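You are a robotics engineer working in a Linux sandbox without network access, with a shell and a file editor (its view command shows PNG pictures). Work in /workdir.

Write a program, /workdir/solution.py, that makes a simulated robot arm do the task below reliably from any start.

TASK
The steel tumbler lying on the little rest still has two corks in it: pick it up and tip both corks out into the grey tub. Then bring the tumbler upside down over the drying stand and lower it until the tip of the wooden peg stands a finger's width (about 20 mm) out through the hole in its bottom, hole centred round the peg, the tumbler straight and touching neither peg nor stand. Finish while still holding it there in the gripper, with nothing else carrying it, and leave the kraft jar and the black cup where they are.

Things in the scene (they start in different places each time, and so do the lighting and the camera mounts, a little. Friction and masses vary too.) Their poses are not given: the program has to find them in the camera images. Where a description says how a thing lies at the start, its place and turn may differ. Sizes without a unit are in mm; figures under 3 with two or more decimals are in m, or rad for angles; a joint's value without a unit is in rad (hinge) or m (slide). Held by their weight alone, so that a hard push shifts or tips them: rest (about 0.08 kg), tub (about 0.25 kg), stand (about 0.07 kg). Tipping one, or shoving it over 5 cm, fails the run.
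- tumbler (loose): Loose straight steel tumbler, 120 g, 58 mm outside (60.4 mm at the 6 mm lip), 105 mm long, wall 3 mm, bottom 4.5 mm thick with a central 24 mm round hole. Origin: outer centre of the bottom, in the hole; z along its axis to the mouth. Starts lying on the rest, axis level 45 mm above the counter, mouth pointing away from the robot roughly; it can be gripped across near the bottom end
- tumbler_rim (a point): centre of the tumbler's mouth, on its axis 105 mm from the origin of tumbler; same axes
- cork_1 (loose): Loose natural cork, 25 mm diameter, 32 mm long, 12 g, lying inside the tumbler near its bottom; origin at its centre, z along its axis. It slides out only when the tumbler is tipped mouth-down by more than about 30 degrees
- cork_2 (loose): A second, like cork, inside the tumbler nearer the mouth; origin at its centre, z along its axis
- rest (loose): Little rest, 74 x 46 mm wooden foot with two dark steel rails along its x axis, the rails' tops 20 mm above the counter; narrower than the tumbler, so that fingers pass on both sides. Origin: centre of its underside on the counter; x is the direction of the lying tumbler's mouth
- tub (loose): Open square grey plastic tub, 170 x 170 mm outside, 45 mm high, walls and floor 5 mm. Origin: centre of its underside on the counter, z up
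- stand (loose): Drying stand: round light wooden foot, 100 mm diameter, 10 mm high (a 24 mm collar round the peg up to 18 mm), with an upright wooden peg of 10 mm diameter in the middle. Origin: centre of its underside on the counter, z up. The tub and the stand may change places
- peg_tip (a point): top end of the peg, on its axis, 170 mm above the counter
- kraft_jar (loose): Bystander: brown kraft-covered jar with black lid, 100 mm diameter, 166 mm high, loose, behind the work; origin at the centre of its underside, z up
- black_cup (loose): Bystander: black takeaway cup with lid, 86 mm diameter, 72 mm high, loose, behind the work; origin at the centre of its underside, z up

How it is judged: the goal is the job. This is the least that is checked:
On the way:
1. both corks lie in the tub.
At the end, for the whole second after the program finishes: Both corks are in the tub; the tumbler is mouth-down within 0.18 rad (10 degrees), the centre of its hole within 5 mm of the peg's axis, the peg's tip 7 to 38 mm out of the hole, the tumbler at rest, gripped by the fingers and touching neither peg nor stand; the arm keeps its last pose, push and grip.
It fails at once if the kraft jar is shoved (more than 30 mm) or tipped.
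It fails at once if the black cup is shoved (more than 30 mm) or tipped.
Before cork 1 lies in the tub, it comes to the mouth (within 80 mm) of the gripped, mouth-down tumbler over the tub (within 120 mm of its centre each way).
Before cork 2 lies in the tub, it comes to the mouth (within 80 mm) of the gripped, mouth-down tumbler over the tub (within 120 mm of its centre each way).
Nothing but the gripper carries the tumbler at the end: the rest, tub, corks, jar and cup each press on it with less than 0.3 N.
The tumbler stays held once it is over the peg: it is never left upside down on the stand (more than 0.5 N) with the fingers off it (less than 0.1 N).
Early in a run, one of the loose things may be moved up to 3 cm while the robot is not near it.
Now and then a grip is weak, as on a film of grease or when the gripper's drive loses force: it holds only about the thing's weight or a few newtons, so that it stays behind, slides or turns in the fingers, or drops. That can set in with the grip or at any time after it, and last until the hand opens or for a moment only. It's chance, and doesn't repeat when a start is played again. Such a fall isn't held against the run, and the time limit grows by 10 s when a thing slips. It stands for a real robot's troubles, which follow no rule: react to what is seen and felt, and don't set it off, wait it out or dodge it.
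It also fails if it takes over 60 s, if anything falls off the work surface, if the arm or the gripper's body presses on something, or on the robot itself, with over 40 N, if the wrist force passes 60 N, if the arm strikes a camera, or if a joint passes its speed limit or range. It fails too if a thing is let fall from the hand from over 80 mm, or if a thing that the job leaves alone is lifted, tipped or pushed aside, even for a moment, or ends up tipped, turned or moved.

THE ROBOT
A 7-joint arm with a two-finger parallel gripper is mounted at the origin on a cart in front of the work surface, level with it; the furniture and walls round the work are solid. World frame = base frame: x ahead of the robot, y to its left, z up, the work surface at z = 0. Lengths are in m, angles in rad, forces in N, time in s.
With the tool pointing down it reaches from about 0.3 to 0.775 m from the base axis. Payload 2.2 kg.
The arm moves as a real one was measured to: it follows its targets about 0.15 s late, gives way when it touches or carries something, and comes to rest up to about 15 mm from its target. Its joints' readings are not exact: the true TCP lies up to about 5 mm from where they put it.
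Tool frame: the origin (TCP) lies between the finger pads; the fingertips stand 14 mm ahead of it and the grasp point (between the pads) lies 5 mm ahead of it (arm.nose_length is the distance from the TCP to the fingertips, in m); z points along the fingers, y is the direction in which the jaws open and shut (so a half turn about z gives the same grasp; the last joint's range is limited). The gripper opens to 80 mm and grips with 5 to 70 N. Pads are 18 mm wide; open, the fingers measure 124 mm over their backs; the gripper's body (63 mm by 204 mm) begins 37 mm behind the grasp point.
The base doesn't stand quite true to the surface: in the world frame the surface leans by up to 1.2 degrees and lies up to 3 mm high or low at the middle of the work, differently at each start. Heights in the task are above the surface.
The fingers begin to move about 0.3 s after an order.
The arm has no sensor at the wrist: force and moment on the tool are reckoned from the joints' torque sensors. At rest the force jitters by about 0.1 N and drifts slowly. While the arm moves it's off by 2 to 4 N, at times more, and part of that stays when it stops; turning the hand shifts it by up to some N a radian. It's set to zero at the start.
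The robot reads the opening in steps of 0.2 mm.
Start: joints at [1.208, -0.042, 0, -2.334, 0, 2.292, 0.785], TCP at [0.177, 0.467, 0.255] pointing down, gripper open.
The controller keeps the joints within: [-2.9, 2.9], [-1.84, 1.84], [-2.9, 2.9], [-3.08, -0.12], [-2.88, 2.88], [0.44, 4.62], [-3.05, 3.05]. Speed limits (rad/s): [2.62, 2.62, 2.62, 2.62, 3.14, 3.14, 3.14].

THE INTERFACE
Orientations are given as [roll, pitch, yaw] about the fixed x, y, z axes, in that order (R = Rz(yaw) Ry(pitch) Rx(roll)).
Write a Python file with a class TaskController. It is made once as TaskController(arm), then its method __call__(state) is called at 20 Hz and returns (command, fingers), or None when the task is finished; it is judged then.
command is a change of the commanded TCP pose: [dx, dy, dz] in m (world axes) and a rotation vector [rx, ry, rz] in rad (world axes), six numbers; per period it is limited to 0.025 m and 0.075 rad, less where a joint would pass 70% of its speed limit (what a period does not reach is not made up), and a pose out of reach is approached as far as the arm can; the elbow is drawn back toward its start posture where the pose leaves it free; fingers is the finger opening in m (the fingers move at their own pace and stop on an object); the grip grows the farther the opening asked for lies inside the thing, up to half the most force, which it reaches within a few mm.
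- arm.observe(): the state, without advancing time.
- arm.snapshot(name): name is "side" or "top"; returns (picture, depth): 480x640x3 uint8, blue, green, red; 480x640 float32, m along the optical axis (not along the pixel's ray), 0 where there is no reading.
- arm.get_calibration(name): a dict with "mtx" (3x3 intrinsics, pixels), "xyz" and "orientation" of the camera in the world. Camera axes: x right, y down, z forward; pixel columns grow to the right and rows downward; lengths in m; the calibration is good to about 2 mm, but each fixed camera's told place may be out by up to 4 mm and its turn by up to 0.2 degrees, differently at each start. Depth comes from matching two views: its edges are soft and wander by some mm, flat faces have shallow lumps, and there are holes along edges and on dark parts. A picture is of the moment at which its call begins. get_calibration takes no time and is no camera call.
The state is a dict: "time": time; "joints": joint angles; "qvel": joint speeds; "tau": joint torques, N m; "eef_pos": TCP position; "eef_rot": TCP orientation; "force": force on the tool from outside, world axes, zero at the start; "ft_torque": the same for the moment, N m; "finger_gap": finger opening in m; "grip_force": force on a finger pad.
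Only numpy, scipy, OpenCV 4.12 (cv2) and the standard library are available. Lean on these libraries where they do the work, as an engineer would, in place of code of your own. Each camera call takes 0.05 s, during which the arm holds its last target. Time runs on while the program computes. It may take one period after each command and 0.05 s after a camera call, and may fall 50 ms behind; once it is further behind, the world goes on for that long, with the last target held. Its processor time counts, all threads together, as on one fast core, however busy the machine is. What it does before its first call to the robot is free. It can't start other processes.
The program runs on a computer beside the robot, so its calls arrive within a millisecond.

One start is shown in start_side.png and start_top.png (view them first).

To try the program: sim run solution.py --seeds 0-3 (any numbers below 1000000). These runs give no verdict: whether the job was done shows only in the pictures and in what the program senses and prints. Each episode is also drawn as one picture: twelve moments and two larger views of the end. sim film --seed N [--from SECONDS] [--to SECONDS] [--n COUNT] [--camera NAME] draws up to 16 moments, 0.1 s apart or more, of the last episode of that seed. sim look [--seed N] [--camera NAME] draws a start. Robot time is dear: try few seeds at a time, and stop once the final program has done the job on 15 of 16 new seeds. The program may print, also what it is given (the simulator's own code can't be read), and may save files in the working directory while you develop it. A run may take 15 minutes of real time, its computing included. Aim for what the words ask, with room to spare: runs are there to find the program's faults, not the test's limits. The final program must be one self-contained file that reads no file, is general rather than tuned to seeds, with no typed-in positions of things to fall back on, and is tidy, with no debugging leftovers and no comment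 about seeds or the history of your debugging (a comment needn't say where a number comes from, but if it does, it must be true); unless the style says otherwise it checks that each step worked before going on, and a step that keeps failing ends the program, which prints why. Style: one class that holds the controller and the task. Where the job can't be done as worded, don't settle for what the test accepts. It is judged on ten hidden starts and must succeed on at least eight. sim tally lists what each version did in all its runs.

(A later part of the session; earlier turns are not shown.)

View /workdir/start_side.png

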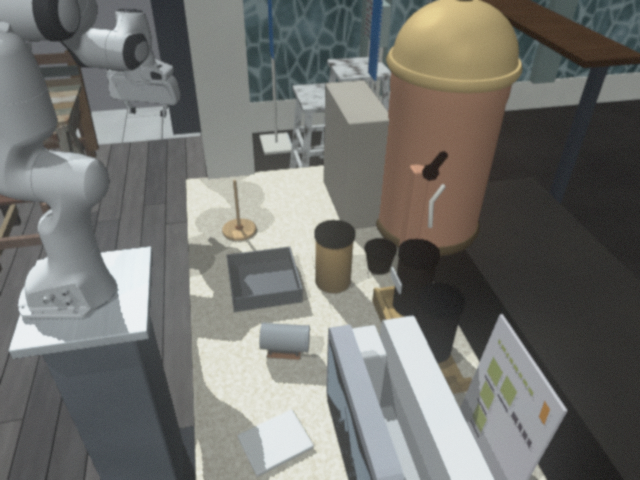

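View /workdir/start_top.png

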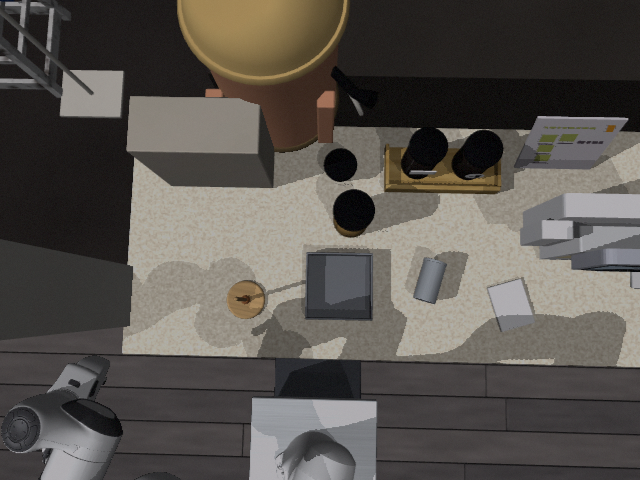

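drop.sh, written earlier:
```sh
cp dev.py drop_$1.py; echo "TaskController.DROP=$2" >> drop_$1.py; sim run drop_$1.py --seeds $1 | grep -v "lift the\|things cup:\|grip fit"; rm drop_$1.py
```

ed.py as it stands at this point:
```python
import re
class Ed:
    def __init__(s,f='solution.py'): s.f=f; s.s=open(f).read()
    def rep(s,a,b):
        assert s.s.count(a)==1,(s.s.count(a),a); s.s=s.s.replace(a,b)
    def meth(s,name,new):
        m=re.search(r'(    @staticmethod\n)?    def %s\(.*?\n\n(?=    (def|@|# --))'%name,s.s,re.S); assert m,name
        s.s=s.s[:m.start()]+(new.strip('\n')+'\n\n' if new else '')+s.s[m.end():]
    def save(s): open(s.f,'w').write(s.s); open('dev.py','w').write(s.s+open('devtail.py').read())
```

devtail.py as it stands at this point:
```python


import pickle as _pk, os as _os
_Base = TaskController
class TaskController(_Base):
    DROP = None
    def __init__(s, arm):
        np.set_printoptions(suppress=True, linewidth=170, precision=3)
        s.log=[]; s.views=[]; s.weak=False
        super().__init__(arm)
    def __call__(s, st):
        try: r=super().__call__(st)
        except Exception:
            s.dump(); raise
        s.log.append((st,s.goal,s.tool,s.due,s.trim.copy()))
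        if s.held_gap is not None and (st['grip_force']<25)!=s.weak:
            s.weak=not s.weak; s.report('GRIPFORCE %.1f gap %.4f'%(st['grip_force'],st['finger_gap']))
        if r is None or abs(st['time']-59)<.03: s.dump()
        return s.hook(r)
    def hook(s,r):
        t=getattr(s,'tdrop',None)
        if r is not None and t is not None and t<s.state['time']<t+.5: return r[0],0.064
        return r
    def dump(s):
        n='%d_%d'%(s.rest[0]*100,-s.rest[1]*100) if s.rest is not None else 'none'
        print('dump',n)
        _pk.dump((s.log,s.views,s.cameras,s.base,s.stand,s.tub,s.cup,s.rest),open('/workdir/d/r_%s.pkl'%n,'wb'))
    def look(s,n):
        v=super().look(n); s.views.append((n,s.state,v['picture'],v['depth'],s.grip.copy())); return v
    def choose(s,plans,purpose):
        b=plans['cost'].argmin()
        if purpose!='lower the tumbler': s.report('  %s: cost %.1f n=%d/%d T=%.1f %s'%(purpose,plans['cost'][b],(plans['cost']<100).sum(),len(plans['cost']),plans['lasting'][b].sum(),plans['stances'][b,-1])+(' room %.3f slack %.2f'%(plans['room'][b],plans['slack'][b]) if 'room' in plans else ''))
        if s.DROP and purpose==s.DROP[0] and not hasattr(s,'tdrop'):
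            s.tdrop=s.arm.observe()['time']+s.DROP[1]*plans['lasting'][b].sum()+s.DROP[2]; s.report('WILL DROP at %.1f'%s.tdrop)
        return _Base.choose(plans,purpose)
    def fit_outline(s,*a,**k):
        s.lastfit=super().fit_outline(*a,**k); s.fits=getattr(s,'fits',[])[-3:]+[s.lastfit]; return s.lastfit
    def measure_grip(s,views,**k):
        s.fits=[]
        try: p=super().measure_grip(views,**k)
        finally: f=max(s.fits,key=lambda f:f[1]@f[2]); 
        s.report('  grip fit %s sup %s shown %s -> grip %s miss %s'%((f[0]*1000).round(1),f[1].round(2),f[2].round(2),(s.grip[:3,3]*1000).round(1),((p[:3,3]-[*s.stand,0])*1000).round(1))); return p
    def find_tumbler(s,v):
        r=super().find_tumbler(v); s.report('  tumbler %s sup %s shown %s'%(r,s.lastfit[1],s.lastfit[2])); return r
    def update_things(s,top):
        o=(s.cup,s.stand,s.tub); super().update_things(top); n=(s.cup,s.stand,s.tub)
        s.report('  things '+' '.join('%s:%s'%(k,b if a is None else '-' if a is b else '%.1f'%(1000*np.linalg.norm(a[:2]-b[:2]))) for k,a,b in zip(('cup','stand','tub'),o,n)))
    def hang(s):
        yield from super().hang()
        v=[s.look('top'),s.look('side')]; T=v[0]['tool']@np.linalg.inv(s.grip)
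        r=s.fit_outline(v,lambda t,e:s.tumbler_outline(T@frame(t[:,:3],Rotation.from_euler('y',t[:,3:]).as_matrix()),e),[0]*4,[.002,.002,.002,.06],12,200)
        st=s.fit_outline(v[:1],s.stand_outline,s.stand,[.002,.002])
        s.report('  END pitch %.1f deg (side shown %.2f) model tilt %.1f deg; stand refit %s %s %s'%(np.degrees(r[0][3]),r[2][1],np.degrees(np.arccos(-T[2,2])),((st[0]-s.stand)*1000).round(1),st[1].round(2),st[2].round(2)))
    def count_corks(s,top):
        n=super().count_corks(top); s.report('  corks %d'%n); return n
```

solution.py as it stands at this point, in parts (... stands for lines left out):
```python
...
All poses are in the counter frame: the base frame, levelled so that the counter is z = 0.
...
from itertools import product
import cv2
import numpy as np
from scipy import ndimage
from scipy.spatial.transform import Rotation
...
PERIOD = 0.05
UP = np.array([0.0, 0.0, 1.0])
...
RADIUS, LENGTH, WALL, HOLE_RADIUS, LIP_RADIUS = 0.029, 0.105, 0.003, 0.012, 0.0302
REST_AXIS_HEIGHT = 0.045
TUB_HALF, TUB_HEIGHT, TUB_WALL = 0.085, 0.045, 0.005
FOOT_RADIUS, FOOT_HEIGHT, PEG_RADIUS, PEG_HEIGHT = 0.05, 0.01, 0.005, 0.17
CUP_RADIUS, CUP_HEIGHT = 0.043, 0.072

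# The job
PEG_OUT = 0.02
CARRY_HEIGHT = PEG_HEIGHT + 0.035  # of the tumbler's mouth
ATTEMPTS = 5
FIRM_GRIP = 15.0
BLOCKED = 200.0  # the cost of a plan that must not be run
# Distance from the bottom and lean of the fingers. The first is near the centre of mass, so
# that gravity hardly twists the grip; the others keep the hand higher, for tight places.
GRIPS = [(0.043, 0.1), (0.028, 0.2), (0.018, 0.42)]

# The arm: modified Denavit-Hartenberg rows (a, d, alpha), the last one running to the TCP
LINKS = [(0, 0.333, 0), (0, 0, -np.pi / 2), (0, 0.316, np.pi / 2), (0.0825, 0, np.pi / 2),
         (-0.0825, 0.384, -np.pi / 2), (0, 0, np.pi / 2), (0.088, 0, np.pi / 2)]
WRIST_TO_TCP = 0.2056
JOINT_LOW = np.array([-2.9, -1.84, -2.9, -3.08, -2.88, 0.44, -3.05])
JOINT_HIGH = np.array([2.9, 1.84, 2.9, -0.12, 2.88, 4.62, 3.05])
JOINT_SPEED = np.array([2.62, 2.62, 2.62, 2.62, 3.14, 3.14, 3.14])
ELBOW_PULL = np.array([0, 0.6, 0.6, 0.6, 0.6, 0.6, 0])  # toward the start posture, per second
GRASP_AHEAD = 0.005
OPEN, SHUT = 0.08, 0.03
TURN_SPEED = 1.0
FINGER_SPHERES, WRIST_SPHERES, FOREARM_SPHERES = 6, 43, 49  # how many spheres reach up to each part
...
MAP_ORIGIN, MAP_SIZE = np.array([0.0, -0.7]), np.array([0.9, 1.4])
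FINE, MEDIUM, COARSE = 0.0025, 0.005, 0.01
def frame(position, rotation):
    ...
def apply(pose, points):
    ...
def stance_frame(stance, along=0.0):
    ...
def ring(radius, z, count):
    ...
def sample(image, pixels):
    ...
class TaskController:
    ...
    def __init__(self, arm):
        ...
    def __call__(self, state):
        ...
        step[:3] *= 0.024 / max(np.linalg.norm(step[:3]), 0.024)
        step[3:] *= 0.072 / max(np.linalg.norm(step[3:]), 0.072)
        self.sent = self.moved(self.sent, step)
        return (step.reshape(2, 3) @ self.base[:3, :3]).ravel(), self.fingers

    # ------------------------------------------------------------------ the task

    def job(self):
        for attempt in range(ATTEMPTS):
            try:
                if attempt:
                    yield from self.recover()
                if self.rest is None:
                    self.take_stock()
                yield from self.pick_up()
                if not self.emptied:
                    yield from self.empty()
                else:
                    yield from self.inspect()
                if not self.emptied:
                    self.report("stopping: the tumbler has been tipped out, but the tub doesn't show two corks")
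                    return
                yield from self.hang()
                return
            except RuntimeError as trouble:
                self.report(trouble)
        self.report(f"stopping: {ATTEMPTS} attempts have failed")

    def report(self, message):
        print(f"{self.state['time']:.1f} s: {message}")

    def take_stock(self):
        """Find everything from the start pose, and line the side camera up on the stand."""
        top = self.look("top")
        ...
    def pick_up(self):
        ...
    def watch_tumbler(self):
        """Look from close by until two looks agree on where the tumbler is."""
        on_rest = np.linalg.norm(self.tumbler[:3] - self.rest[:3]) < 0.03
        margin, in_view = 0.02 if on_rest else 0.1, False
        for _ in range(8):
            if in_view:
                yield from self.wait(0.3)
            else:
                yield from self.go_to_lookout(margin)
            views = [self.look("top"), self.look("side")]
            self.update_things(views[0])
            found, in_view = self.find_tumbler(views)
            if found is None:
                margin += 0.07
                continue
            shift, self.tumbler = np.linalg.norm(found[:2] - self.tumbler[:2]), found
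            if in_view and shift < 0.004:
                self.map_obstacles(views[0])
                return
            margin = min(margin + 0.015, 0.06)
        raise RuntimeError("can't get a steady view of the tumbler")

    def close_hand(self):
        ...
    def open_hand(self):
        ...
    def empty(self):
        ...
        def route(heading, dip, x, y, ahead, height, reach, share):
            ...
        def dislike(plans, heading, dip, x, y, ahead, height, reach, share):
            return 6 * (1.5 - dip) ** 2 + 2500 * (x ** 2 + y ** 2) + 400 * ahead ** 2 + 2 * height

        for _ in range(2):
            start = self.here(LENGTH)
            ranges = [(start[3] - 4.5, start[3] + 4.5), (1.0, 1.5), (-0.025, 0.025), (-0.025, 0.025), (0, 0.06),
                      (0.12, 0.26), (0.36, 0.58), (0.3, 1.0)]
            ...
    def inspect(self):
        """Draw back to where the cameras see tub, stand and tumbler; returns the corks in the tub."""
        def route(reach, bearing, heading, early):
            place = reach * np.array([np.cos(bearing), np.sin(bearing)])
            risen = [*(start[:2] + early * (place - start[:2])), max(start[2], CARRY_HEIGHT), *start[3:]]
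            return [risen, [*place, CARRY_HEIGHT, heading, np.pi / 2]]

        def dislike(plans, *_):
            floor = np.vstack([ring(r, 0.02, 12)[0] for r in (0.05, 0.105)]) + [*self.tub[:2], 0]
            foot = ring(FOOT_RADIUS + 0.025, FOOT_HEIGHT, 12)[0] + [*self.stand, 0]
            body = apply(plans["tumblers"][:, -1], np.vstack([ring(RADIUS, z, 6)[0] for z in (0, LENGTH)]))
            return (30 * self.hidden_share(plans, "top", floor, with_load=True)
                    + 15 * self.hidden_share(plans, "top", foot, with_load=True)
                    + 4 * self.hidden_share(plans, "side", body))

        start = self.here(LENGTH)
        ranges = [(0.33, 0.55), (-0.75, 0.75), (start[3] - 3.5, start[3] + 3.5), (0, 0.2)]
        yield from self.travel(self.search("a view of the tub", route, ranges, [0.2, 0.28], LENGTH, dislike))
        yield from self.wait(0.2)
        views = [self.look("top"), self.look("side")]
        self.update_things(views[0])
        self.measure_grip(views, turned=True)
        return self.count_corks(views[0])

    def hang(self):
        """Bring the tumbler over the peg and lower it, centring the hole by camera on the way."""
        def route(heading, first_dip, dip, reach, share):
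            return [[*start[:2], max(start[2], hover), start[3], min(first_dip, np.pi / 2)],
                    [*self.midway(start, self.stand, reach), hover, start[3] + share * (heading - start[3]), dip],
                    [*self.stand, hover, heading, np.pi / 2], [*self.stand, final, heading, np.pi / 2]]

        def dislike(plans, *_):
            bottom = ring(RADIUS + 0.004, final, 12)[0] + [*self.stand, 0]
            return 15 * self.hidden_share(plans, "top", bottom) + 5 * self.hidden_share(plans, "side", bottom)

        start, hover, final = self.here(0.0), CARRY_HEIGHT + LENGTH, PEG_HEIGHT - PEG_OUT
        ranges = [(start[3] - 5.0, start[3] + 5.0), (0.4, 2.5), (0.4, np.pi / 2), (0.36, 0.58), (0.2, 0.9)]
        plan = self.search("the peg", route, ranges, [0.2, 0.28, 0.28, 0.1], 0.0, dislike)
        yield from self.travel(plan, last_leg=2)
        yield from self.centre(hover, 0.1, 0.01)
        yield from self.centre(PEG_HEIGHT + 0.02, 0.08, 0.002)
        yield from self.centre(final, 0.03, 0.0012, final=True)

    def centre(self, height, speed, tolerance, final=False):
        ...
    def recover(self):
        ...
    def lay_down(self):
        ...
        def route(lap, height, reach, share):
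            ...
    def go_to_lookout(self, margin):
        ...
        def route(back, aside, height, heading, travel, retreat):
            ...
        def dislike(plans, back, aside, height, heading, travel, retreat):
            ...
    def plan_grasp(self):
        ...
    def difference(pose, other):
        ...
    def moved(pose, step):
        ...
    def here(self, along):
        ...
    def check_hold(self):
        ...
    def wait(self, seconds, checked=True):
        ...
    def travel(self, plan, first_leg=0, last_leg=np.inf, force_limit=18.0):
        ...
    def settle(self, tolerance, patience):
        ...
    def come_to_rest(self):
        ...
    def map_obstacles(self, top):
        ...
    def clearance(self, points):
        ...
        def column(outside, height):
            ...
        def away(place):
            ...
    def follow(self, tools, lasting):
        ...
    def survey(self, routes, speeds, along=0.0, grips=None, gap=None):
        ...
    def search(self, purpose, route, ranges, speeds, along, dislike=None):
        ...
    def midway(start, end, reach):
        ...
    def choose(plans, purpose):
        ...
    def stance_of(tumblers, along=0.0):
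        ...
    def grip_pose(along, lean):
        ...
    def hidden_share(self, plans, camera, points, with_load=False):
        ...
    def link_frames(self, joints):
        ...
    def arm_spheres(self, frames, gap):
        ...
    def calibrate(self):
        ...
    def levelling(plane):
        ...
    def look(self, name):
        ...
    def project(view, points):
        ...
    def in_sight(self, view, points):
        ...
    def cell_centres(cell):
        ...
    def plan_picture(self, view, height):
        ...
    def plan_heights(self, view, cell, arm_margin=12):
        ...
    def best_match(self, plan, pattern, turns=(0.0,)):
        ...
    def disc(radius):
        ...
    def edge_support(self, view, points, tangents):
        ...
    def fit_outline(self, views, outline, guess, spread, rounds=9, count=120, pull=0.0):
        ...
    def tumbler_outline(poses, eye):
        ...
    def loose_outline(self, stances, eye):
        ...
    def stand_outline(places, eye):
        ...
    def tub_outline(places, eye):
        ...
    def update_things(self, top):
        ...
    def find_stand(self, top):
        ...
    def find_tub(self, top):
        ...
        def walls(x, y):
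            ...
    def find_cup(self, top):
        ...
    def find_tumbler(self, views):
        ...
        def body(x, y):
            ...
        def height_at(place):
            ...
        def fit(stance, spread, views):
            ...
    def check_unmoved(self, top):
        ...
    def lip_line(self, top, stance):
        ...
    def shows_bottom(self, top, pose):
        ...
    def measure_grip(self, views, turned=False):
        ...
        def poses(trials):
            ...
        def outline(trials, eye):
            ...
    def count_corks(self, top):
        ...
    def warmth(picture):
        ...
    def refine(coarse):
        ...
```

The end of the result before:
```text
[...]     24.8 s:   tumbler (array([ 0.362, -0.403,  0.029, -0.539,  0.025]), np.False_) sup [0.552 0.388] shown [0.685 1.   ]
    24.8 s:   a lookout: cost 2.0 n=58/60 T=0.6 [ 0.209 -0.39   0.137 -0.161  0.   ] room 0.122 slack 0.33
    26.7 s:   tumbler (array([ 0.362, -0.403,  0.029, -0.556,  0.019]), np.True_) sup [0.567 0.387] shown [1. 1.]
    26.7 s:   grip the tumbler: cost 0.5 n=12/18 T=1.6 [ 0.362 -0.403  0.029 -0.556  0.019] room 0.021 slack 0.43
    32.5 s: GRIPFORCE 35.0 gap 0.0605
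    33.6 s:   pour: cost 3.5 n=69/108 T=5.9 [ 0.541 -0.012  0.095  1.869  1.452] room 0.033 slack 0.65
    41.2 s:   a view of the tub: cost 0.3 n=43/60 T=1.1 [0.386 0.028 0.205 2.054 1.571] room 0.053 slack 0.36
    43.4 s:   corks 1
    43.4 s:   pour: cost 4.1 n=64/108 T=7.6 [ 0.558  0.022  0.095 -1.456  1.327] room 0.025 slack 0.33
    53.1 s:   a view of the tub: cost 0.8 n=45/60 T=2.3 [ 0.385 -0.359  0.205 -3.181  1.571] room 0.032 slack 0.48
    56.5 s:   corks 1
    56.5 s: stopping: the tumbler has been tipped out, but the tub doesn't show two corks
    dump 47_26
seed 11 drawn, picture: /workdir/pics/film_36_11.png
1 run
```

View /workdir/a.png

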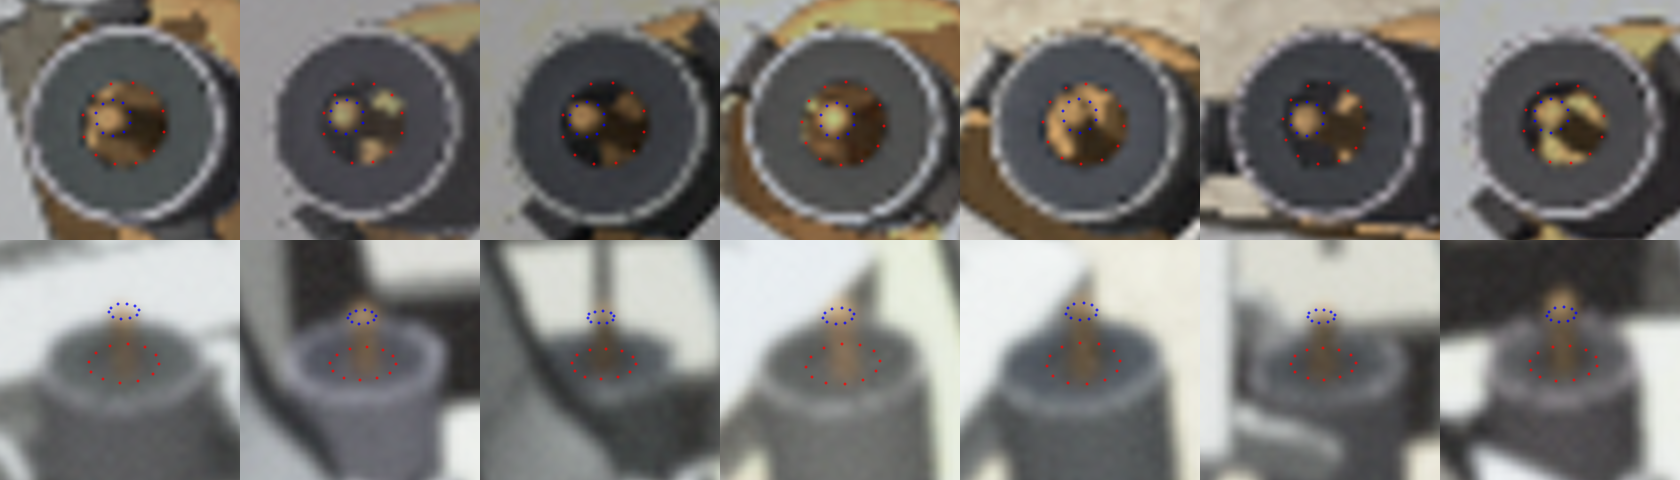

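```bash
cd /workdir; sim film --seed 10 --from 17 --to 24 --n 12; sim film --seed 11 --from 21.2 --to 24.5 --n 12 --camera top
```

View /workdir/pics/film_35_10.png

View /workdir/pics/film_36_11.png

```text
picture: /workdir/pics/part_0_10.png
picture: /workdir/pics/part_1_11.png
```

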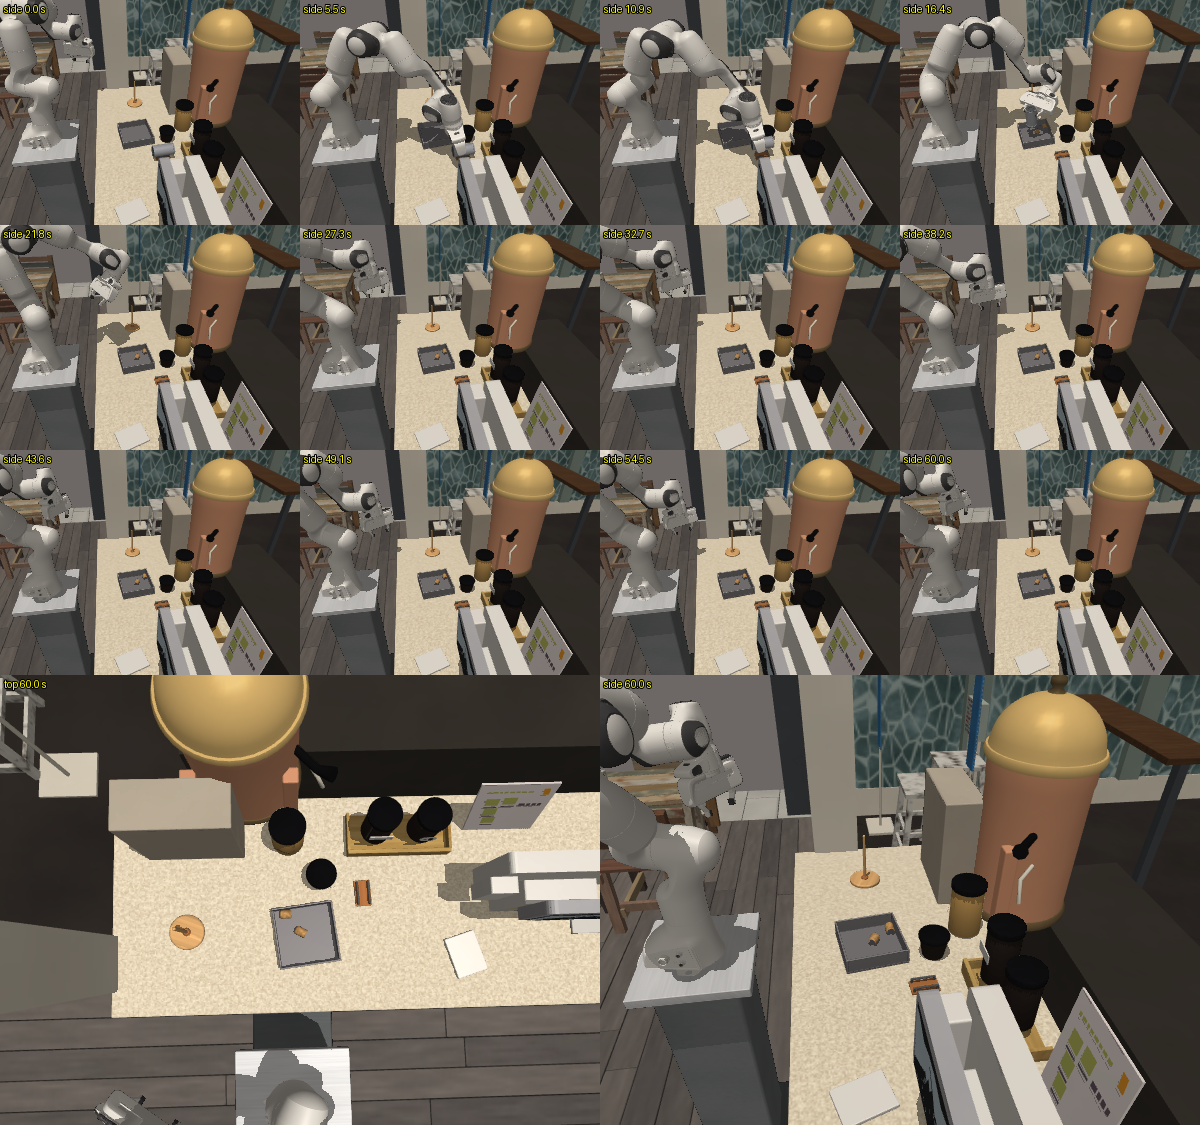

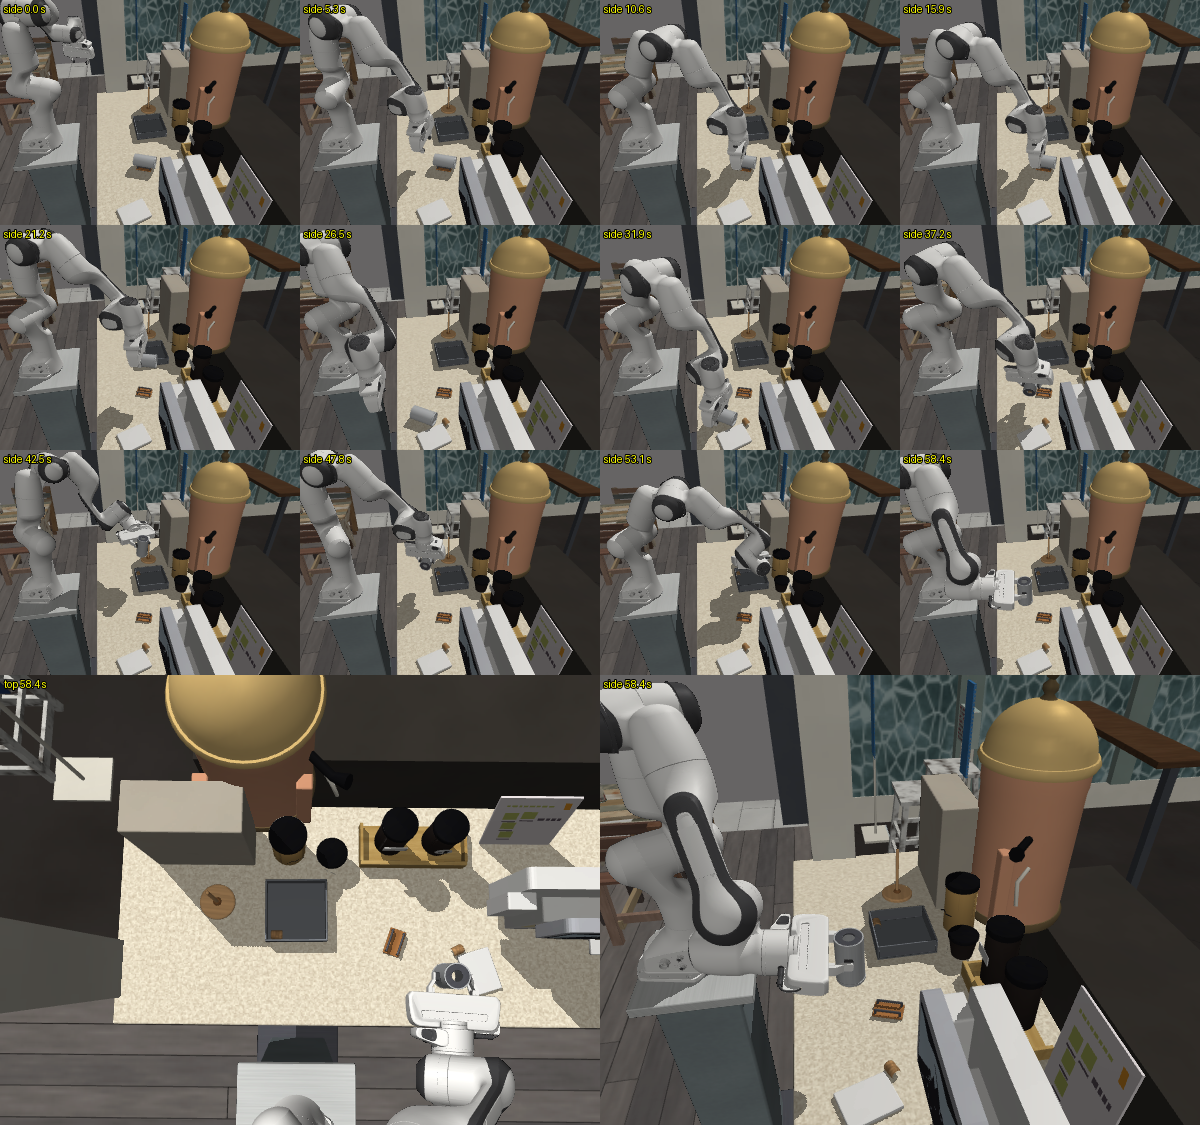

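```bash
cd /workdir; python3 - <<'E'
from ed import *
e=Ed()
e.meth('job','''
    def job(self):
        """Work through the steps, starting over from the grip whenever one of them fails."""
        troubles = []
        while len(troubles) < ATTEMPTS and troubles[-3:] != troubles[-1:] * 3 or not troubles:
            try:
                if troubles:
                    yield from self.recover()
                if self.tumbler is None:
                    self.take_stock()
                yield from self.pick_up()
                yield from self.inspect() if self.emptied else self.empty()
                if self.emptied:
                    yield from self.hang()
                else:
                    self.report("stopping: the tumbler has been tipped out, but the tub doesn't show two corks")
                return
            except RuntimeError as trouble:
                troubles.append(str(trouble))
                self.report(trouble)
        self.report(f"stopping after {len(troubles)} failed attempts: {troubles[-1]}")
''')
e.rep("while len(troubles) < ATTEMPTS and troubles[-3:] != troubles[-1:] * 3 or not troubles:","while len(troubles) < ATTEMPTS and len(troubles) - len(set(troubles)) < REPEATS:")
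e.rep("ATTEMPTS = 5\n","ATTEMPTS, REPEATS = 5, 2  # failures in all, and failures that repeat an earlier one\n")
e.rep('''                margin += 0.07
                continue
''','''                margin += 0.1
                if margin > 0.25:
                    break
                continue
''')
e.rep("+ 400 * ahead ** 2 + 2 * height","+ 400 * ahead ** 2 + 8 * (height - 0.11)")
e.rep("(0.12, 0.26), (0.36, 0.58), (0.3, 1.0)]","(0.11, 0.26), (0.4, 0.58), (0.3, 1.0)]")
e.rep('''            return (30 * self.hidden_share(plans, "top", floor, with_load=True)
''','''            near_edge = np.maximum(0.42 - plans["stances"][:, -1, 0], 0)  # where a slip would be lost
            return (15 * near_edge + 30 * self.hidden_share(plans, "top", floor, with_load=True)
''')
e.rep("ranges = [(0.33, 0.55), (-0.75, 0.75)","ranges = [(0.33, 0.62), (-0.75, 0.75)")
e.rep("(0.4, np.pi / 2), (0.36, 0.58), (0.2, 0.9)]","(0.4, np.pi / 2), (0.4, 0.58), (0.2, 0.9)]")
e.save()
d=Ed('devtail.py'); d.rep("abs(st['time']-59)<.03: s.dump()","(st['time']>58.5 and not hasattr(s,'late')): s.late=1; s.dump()"); d.rep("t<s.state['time']<t+.5","t<s.state['time']<t+.6");open('devtail.py','w').write(d.s); Ed().save()
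E
export OMP_NUM_THREADS=1 OPENBLAS_NUM_THREADS=1; python3 kin.py 3 | grep -v done | cut -d'|' -f1,4- ; sh drop.sh 12 "('the peg',1,0.8)"; sh drop.sh 13 "('pour',0.85,0.5)"; sh drop.sh 14 "('the peg',0.15,0)"
```

```text
0 cpu2.7 | pour c4.4 r18 s0.58 T4.3 h1.7 d1.41 o18 | the tub c0.5 r56 s0.42 T1.6 h2.0 | the peg c4.2 r20 s0.42 T3.6 h2.7
1 cpu2.3 | pour c3.4 r32 s0.71 T6.6 h2.8 d1.36 o14 | the tub c0.7 r35 s0.56 T2.4 h2.3 | the peg c1.0 r20 s0.50 T2.8 h2.6
2 cpu2.1 | pour c2.5 r32 s0.37 T3.8 h-0.6 d1.19 o17 | the tub c1.0 r49 s0.42 T3.2 h-3.2 | the peg c1.5 r20 s0.31 T3.8 h3.9
3 cpu2.7 | pour c5.0 r36 s0.31 T5.4 h-1.1 d1.37 o20 | the tub c0.8 r34 s0.35 T2.8 h-3.2 | the peg c1.0 r20 s0.35 T2.7 h3.7
4 cpu2.1 | pour c1.6 r34 s0.30 T4.3 h-1.2 d1.50 o6 | the tub c0.8 r67 s0.49 T2.6 h-3.1 | the peg c1.5 r20 s0.35 T3.8 h3.9
5 cpu2.7 | pour c5.6 r27 s0.57 T5.4 h0.0 d1.01 o27 | the tub c2.2 r26 s0.36 T4.0 h-3.3 | the peg c1.2 r20 s0.33 T3.3 h3.8
6 cpu2.1 | pour c2.1 r37 s0.65 T5.2 h2.2 d1.29 o14 | the tub c0.4 r61 s0.38 T1.4 h2.2 | the peg c1.4 r19 s0.38 T3.8 h2.9
7 cpu2.4 | pour c3.8 r34 s0.61 T5.1 h2.2 d1.00 o17 | the tub c0.4 r55 s0.38 T1.4 h1.9 | the peg c1.1 r19 s0.37 T2.9 h2.8
8 cpu2.7 | pour c5.1 r27 s0.26 T5.9 h-1.2 d1.36 o31 | the tub c1.0 r33 s0.30 T2.7 h-3.1 | the peg c1.3 r20 s0.28 T2.7 h4.0
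9 cpu3.0 | pour c7.1 r27 s0.71 T6.8 h2.9 d1.00 o10 | the tub c1.0 r30 s0.62 T2.5 h2.0 | the peg c1.1 r19 s0.45 T2.9 h2.5
10 cpu2.7 | pour c2.1 r32 s0.37 T4.9 h-1.4 d1.48 o17 | the tub c0.7 r59 s0.56 T2.5 h-3.3 | the peg c4.3 r20 s0.27 T4.5 h4.0
11 cpu2.4 | pour c3.2 r29 s0.58 T4.2 h-1.3 d1.44 o29 | the tub c0.9 r30 s0.74 T2.4 h-3.1 | the peg c1.9 r20 s0.33 T3.9 h-2.4
12 cpu2.1 | pour c2.2 r33 s0.44 T4.3 h-1.0 d1.43 o25 | the tub c0.8 r54 s0.65 T2.6 h-3.1 | the peg c2.6 r20 s0.24 T4.5 h-2.3
13 cpu2.5 | pour c4.0 r30 s0.66 T5.8 h1.7 d1.16 o19 | the tub c0.7 r34 s0.59 T2.4 h2.0 | the peg c0.9 r20 s0.45 T2.4 h2.3
14 cpu2.8 | pour c6.9 r25 s0.40 T6.5 h2.9 d1.36 o14 | the tub c0.6 r42 s0.45 T1.2 h2.4 | the peg c1.0 r19 s0.45 T2.6 h1.7
15 cpu2.4 | pour c3.0 r29 s0.66 T5.2 h2.0 d1.32 o18 | the tub c0.3 r39 s0.40 T1.1 h2.1 | the peg c1.0 r20 s0.40 T2.7 h2.6
16 cpu3.3 | pour c9.8 r14 s0.46 T6.0 h2.6 d1.33 o16 | the tub c0.5 r38 s0.55 T1.1 h2.9 | the peg c1.0 r20 s0.54 T2.8 h2.7
17 cpu2.1 | pour c2.1 r32 s0.70 T5.1 h1.3 d1.32 o9 | the tub c0.6 r41 s0.59 T1.8 h1.8 | the peg c1.4 r19 s0.37 T4.0 h2.9
seed 12: stopped at 60.38 s: the program stopped with an error, or used up its computing time (60.38 s, 7.62 s of it while the program computed)
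  peaks (forces smoothed over 0.04 s; joint_speed as a share of its limit): {'wrist_N': 2.75, 'joint_speed': 0.57}
  printed:
    Traceback (most recent call last):
      File "/workdir/drop_12.py", line 1057, in __call__
        if r is None or (st['time']>58.5 and not hasattr(s,'late')): s.late=1; s.dump()
                                                                               ~~~~~~^^
      File "/workdir/drop_12.py", line 1066, in dump
        _pk.dump((s.log,s.views,s.cameras,s.base,s.stand,s.tub,s.cup,s.rest),open('/workdir/d/r_%s.pkl'%n,'wb'))
        ~~~~~~~~^^^^^^^^^^^^^^^^^^^^^^^^^^^^^^^^^^^^^^^^^^^^^^^^^^^^^^^^^^^^^^^^^^^^^^^^^^^^^^^^^^^^^^^^^^^^^^^^
    OSError: [Errno 27] File too large
    0.1 s:   tumbler (array([ 0.44 , -0.201,  0.045, -0.366,  0.   ]), np.True_) sup [0.612] shown [1.]
    0.1 s:   a lookout: cost 1.8 n=55/60 T=2.5 [ 0.355 -0.249  0.125 -0.028  0.   ] room 0.051 slack 0.36
    3.9 s:   tumbler (array([ 0.44 , -0.201,  0.045, -0.372,  0.   ]), np.True_) sup [0.602] shown [1.]
    3.9 s:   grip the tumbler: cost 0.4 n=12/18 T=1.3 [ 0.44  -0.201  0.045 -0.372  0.   ] room 0.037 slack 0.36
    10.4 s:   pour: cost 3.1 n=58/108 T=4.5 [ 0.529  0.111  0.095 -1.288  1.409] room 0.030 slack 0.36
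    16.5 s:   a view of the tub: cost 0.8 n=45/60 T=2.5 [ 0.465 -0.202  0.205 -3.182  1.571] room 0.040 slack 0.33
    20.0 s:   corks 2
    20.0 s:   the peg: cost 2.6 n=40/60 T=3.4 [0.546 0.27  0.15  3.953 1.571] room 0.017 slack 0.27
    20.0 s: WILL DROP at 25.3
    25.7 s: GRIPFORCE 0.0 gap 0.0625
    26.4 s: the tumbler has slipped out of the fingers
    27.6 s:   a lookout: cost 3.8 n=57/108 T=3.6 [ 0.425  0.328  0.194 -0.869  0.   ] room 0.026 slack 0.31
    32.2 s:   tumbler (array([0.563, 0.281, 0.066, 0.   , 1.571]), np.True_) sup [0.479 0.497] shown [1. 1.]
    32.9 s:   tumbler (array([ 0.563,  0.281,  0.066, -0.   ,  1.571]), np.True_) sup [0.48  0.503] shown [1. 1.]
    32.9 s:   grip the tumbler: cost 7.8 n=7/96 T=4.1 [ 0.563  0.281  0.066 -1.963  1.571] room 0.013 slack 0.54
    41.2 s: GRIPFORCE 25.7 gap 0.0587
    42.3 s:   a view of the tub: cost 6.9 n=52/108 T=2.7 [ 0.426 -0.259  0.205 -3.34   1.571] room 0.010 slack 0.35
    46.8 s:   corks 2
    46.8 s:   the peg: cost 6.1 n=42/108 T=3.6 [0.562 0.278 0.15  3.946 1.571] room 0.014 slack 0.29
    dump 43_20
    60.0 s: done: hole 1.1 mm off the peg's axis, peg 18 mm out
    60.0 s:   END pitch -9.7 deg (side shown 0.40) model tilt 0.6 deg; stand refit [3.8 6.5] [0.5] [0.41]
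    dump 43_20
seed 12 drawn, picture: /workdir/pics/film_37_12.png
1 run
seed 13: stopped at 28.89 s: the program stopped with an error, or used up its computing time (28.89 s, 5.89 s of it while the program computed)
  peaks (forces smoothed over 0.04 s; joint_speed as a share of its limit): {'wrist_N': 2.88, 'joint_speed': 0.54}
  printed:
    Traceback (most recent call last):
      File "/workdir/drop_13.py", line 1051, in __call__
        try: r=super().__call__(st)
               ~~~~~~~~~~~~~~~~^^^^
      File "/workdir/drop_13.py", line 130, in __call__
        next(self.steps)
        ~~~~^^^^^^^^^^^^
      File "/workdir/drop_13.py", line 150, in job
        yield from self.pick_up()
      File "/workdir/drop_13.py", line 181, in pick_up
        self.fingers, plan = self.plan_grasp()
                             ~~~~~~~~~~~~~~~^^
      File "/workdir/drop_13.py", line 404, in plan_grasp
        plans = self.survey(routes, [0.2, 0.25, 0.15, 0.06], LENGTH / 2, np.array(grips), opening)
      File "/workdir/drop_13.py", line 538, in survey
        grips = np.broadcast_to(self.grip if grips is None else grips, (len(routes), 4, 4))
    ValueError: operands could not be broadcast together with remapped shapes [original->remapped]: (0,)  and requested shape (0,4,4)
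    
    During handling of the above exception, another exception occurred:
    
    Traceback (most recent call last):
      File "/workdir/drop_13.py", line 1053, in __call__
        s.dump(); raise
        ~~~~~~^^
      File "/workdir/drop_13.py", line 1066, in dump
        _pk.dump((s.log,s.views,s.cameras,s.base,s.stand,s.tub,s.cup,s.rest),open('/workdir/d/r_%s.pkl'%n,'wb'))
        ~~~~~~~~^^^^^^^^^^^^^^^^^^^^^^^^^^^^^^^^^^^^^^^^^^^^^^^^^^^^^^^^^^^^^^^^^^^^^^^^^^^^^^^^^^^^^^^^^^^^^^^^
    OSError: [Errno 27] File too large
    0.1 s:   tumbler (array([ 0.5  , -0.329,  0.045, -0.035,  0.   ]), np.True_) sup [0.484] shown [1.]
    0.1 s:   a lookout: cost 2.1 n=58/60 T=2.9 [ 0.396 -0.277  0.125 -0.491  0.   ] room 0.040 slack 0.53
    4.4 s:   tumbler (array([ 0.5  , -0.329,  0.045, -0.035,  0.   ]), np.True_) sup [0.492] shown [1.]
    4.4 s:   grip the tumbler: cost 0.4 n=9/18 T=1.3 [ 0.5   -0.329  0.045 -0.035  0.   ] room 0.037 slack 0.53
    10.3 s:   pour: cost 3.9 n=47/108 T=4.8 [0.534 0.221 0.095 1.416 1.124] room 0.031 slack 0.37
    10.3 s: WILL DROP at 16.0
    16.3 s: GRIPFORCE 0.0 gap 0.0625
    16.8 s:   a view of the tub: cost 1.0 n=40/60 T=1.4 [ 0.383 -0.001  0.205  1.74   1.571] room 0.040 slack 0.52
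    17.1 s: the tumbler has slipped out of the fingers
    18.4 s:   a lookout: cost 2.8 n=70/108 T=1.2 [0.347 0.222 0.148 1.683 0.   ] room 0.038 slack 0.36
    20.5 s:   tumbler (array([0.532, 0.213, 0.033, 4.572, 0.068]), np.True_) sup [0.408 0.261] shown [1. 1.]
    21.2 s:   tumbler (array([ 0.534,  0.226,  0.032,  7.704, -0.018]), np.True_) sup [0.426 0.436] shown [1. 1.]
    21.9 s:   tumbler (array([ 0.532,  0.213,  0.034, 10.847,  0.08 ]), np.True_) sup [0.41  0.265] shown [1. 1.]
    22.6 s:   tumbler (array([ 0.534,  0.226,  0.031, 13.989, -0.009]), np.True_) sup [0.426 0.434] shown [1. 1.]
    23.3 s:   tumbler (array([ 0.532,  0.213,  0.035, 17.13 ,  0.097]), np.True_) sup [0.406 0.269] shown [1. 1.]
    24.0 s:   tumbler (array([ 0.534,  0.226,  0.032, 20.27 , -0.016]), np.True_) sup [0.426 0.433] shown [1. 1.]
    24.7 s:   tumbler (array([ 0.532,  0.214,  0.034, 23.419,  0.095]), np.True_) sup [0.405 0.263] shown [1. 1.]
    25.4 s:   tumbler (array([ 0.534,  0.226,  0.033, 26.554, -0.025]), np.True_) sup [0.425 0.443] shown [1. 1.]
    25.4 s: can't get a steady view of the tumbler
    26.2 s:   a lookout: cost 2.7 n=55/60 T=0.3 [0.362 0.312 0.199 1.93  0.   ] room 0.111 slack 0.36
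    27.4 s:   tumbler (array([ 0.532,  0.214,  0.036, 29.705,  0.117]), np.True_) sup [0.405 0.269] shown [1. 1.]
    28.1 s:   tumbler (array([ 0.534,  0.226,  0.032, 32.838, -0.013]), np.True_) sup [0.428 0.436] shown [1. 1.]
    28.8 s:   tumbler (array([ 0.534,  0.222,  0.032, 35.982,  0.15 ]), np.True_) sup [0.371 0.274] shown [1. 1.]
    dump 49_32
seed 13 drawn, picture: /workdir/pics/film_38_13.png
1 run
seed 14: stopped at 60.00 s: out of time (60.0 s, 7.94 s of it while the program computed)
  peaks (forces smoothed over 0.04 s; joint_speed as a share of its limit): {'wrist_N': 11.2, 'joint_speed': 0.48}
  printed:
    0.1 s:   tumbler (array([ 0.457, -0.197,  0.045,  0.542, -0.   ]), np.True_) sup [0.592] shown [1.]
    0.1 s:   a lookout: cost 2.0 n=57/60 T=2.4 [ 0.367 -0.207  0.162  0.545  0.   ] room 0.043 slack 0.36
    3.8 s:   tumbler (array([ 0.457, -0.198,  0.045,  0.55 , -0.   ]), np.True_) sup [0.638] shown [1.]
    3.8 s:   grip the tumbler: cost 0.4 n=12/18 T=1.3 [ 0.457 -0.198  0.045  0.55  -0.   ] room 0.037 slack 0.36
    10.3 s:   pour: cost 5.4 n=33/108 T=5.6 [0.564 0.303 0.095 2.78  1.198] room 0.032 slack 0.59
    17.8 s:   a view of the tub: cost 0.3 n=42/60 T=1.2 [0.428 0.169 0.205 2.536 1.571] room 0.054 slack 0.45
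    20.0 s:   corks 2
    20.0 s:   the peg: cost 2.8 n=50/60 T=2.4 [ 0.423 -0.034  0.15   2.073  1.571] room 0.020 slack 0.35
    20.0 s: WILL DROP at 21.3
    21.7 s: GRIPFORCE 0.0 gap 0.0625
    22.4 s: the tumbler has slipped out of the fingers
    23.6 s:   a lookout: cost 3.1 n=51/108 T=1.8 [0.329 0.173 0.209 1.964 0.   ] room 0.043 slack 0.28
    26.2 s:   tumbler (array([0.486, 0.131, 0.034, 1.015, 0.113]), np.True_) sup [0.582 0.325] shown [1. 1.]
    26.9 s:   tumbler (array([0.487, 0.132, 0.033, 0.999, 0.142]), np.True_) sup [0.592 0.326] shown [1. 1.]
    26.9 s:   grip the tumbler: cost 0.9 n=8/18 T=1.9 [0.487 0.132 0.033 0.999 0.142] room 0.026 slack 0.28
    32.9 s: GRIPFORCE 35.0 gap 0.0605
    34.1 s:   a view of the tub: cost 0.8 n=41/60 T=2.7 [ 0.504 -0.361  0.205  1.725  1.571] room 0.037 slack 0.68
    38.1 s:   corks 2
    38.1 s:   the peg: cost 1.0 n=52/60 T=2.8 [ 0.423 -0.029  0.15   2.003  1.571] room 0.018 slack 0.41
    42.4 s: the hand has run into something
    42.8 s:   the rest: cost 2.8 n=31/60 T=3.6 [ 0.457 -0.198  0.047  0.55  -0.   ] room 0.018 slack 0.42
    49.0 s:   a lookout: cost 1.4 n=57/60 T=1.1 [ 0.359 -0.22   0.129  0.357  0.   ] room 0.039 slack 0.38
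    51.0 s:   tumbler (array([ 0.456, -0.193,  0.045,  0.564, -0.   ]), np.True_) sup [0.55] shown [1.]
    51.7 s:   tumbler (array([ 0.455, -0.193,  0.045,  0.559, -0.   ]), np.True_) sup [0.546] shown [1.]
    51.7 s:   grip the tumbler: cost 0.4 n=12/18 T=1.3 [ 0.455 -0.193  0.045  0.559 -0.   ] room 0.037 slack 0.38
    58.1 s:   a view of the tub: cost 0.7 n=49/60 T=2.3 [ 0.454 -0.423  0.205  1.036  1.571] room 0.034 slack 0.60
    dump 45_19
seed 14 drawn, picture: /workdir/pics/film_39_14.png
1 run
```

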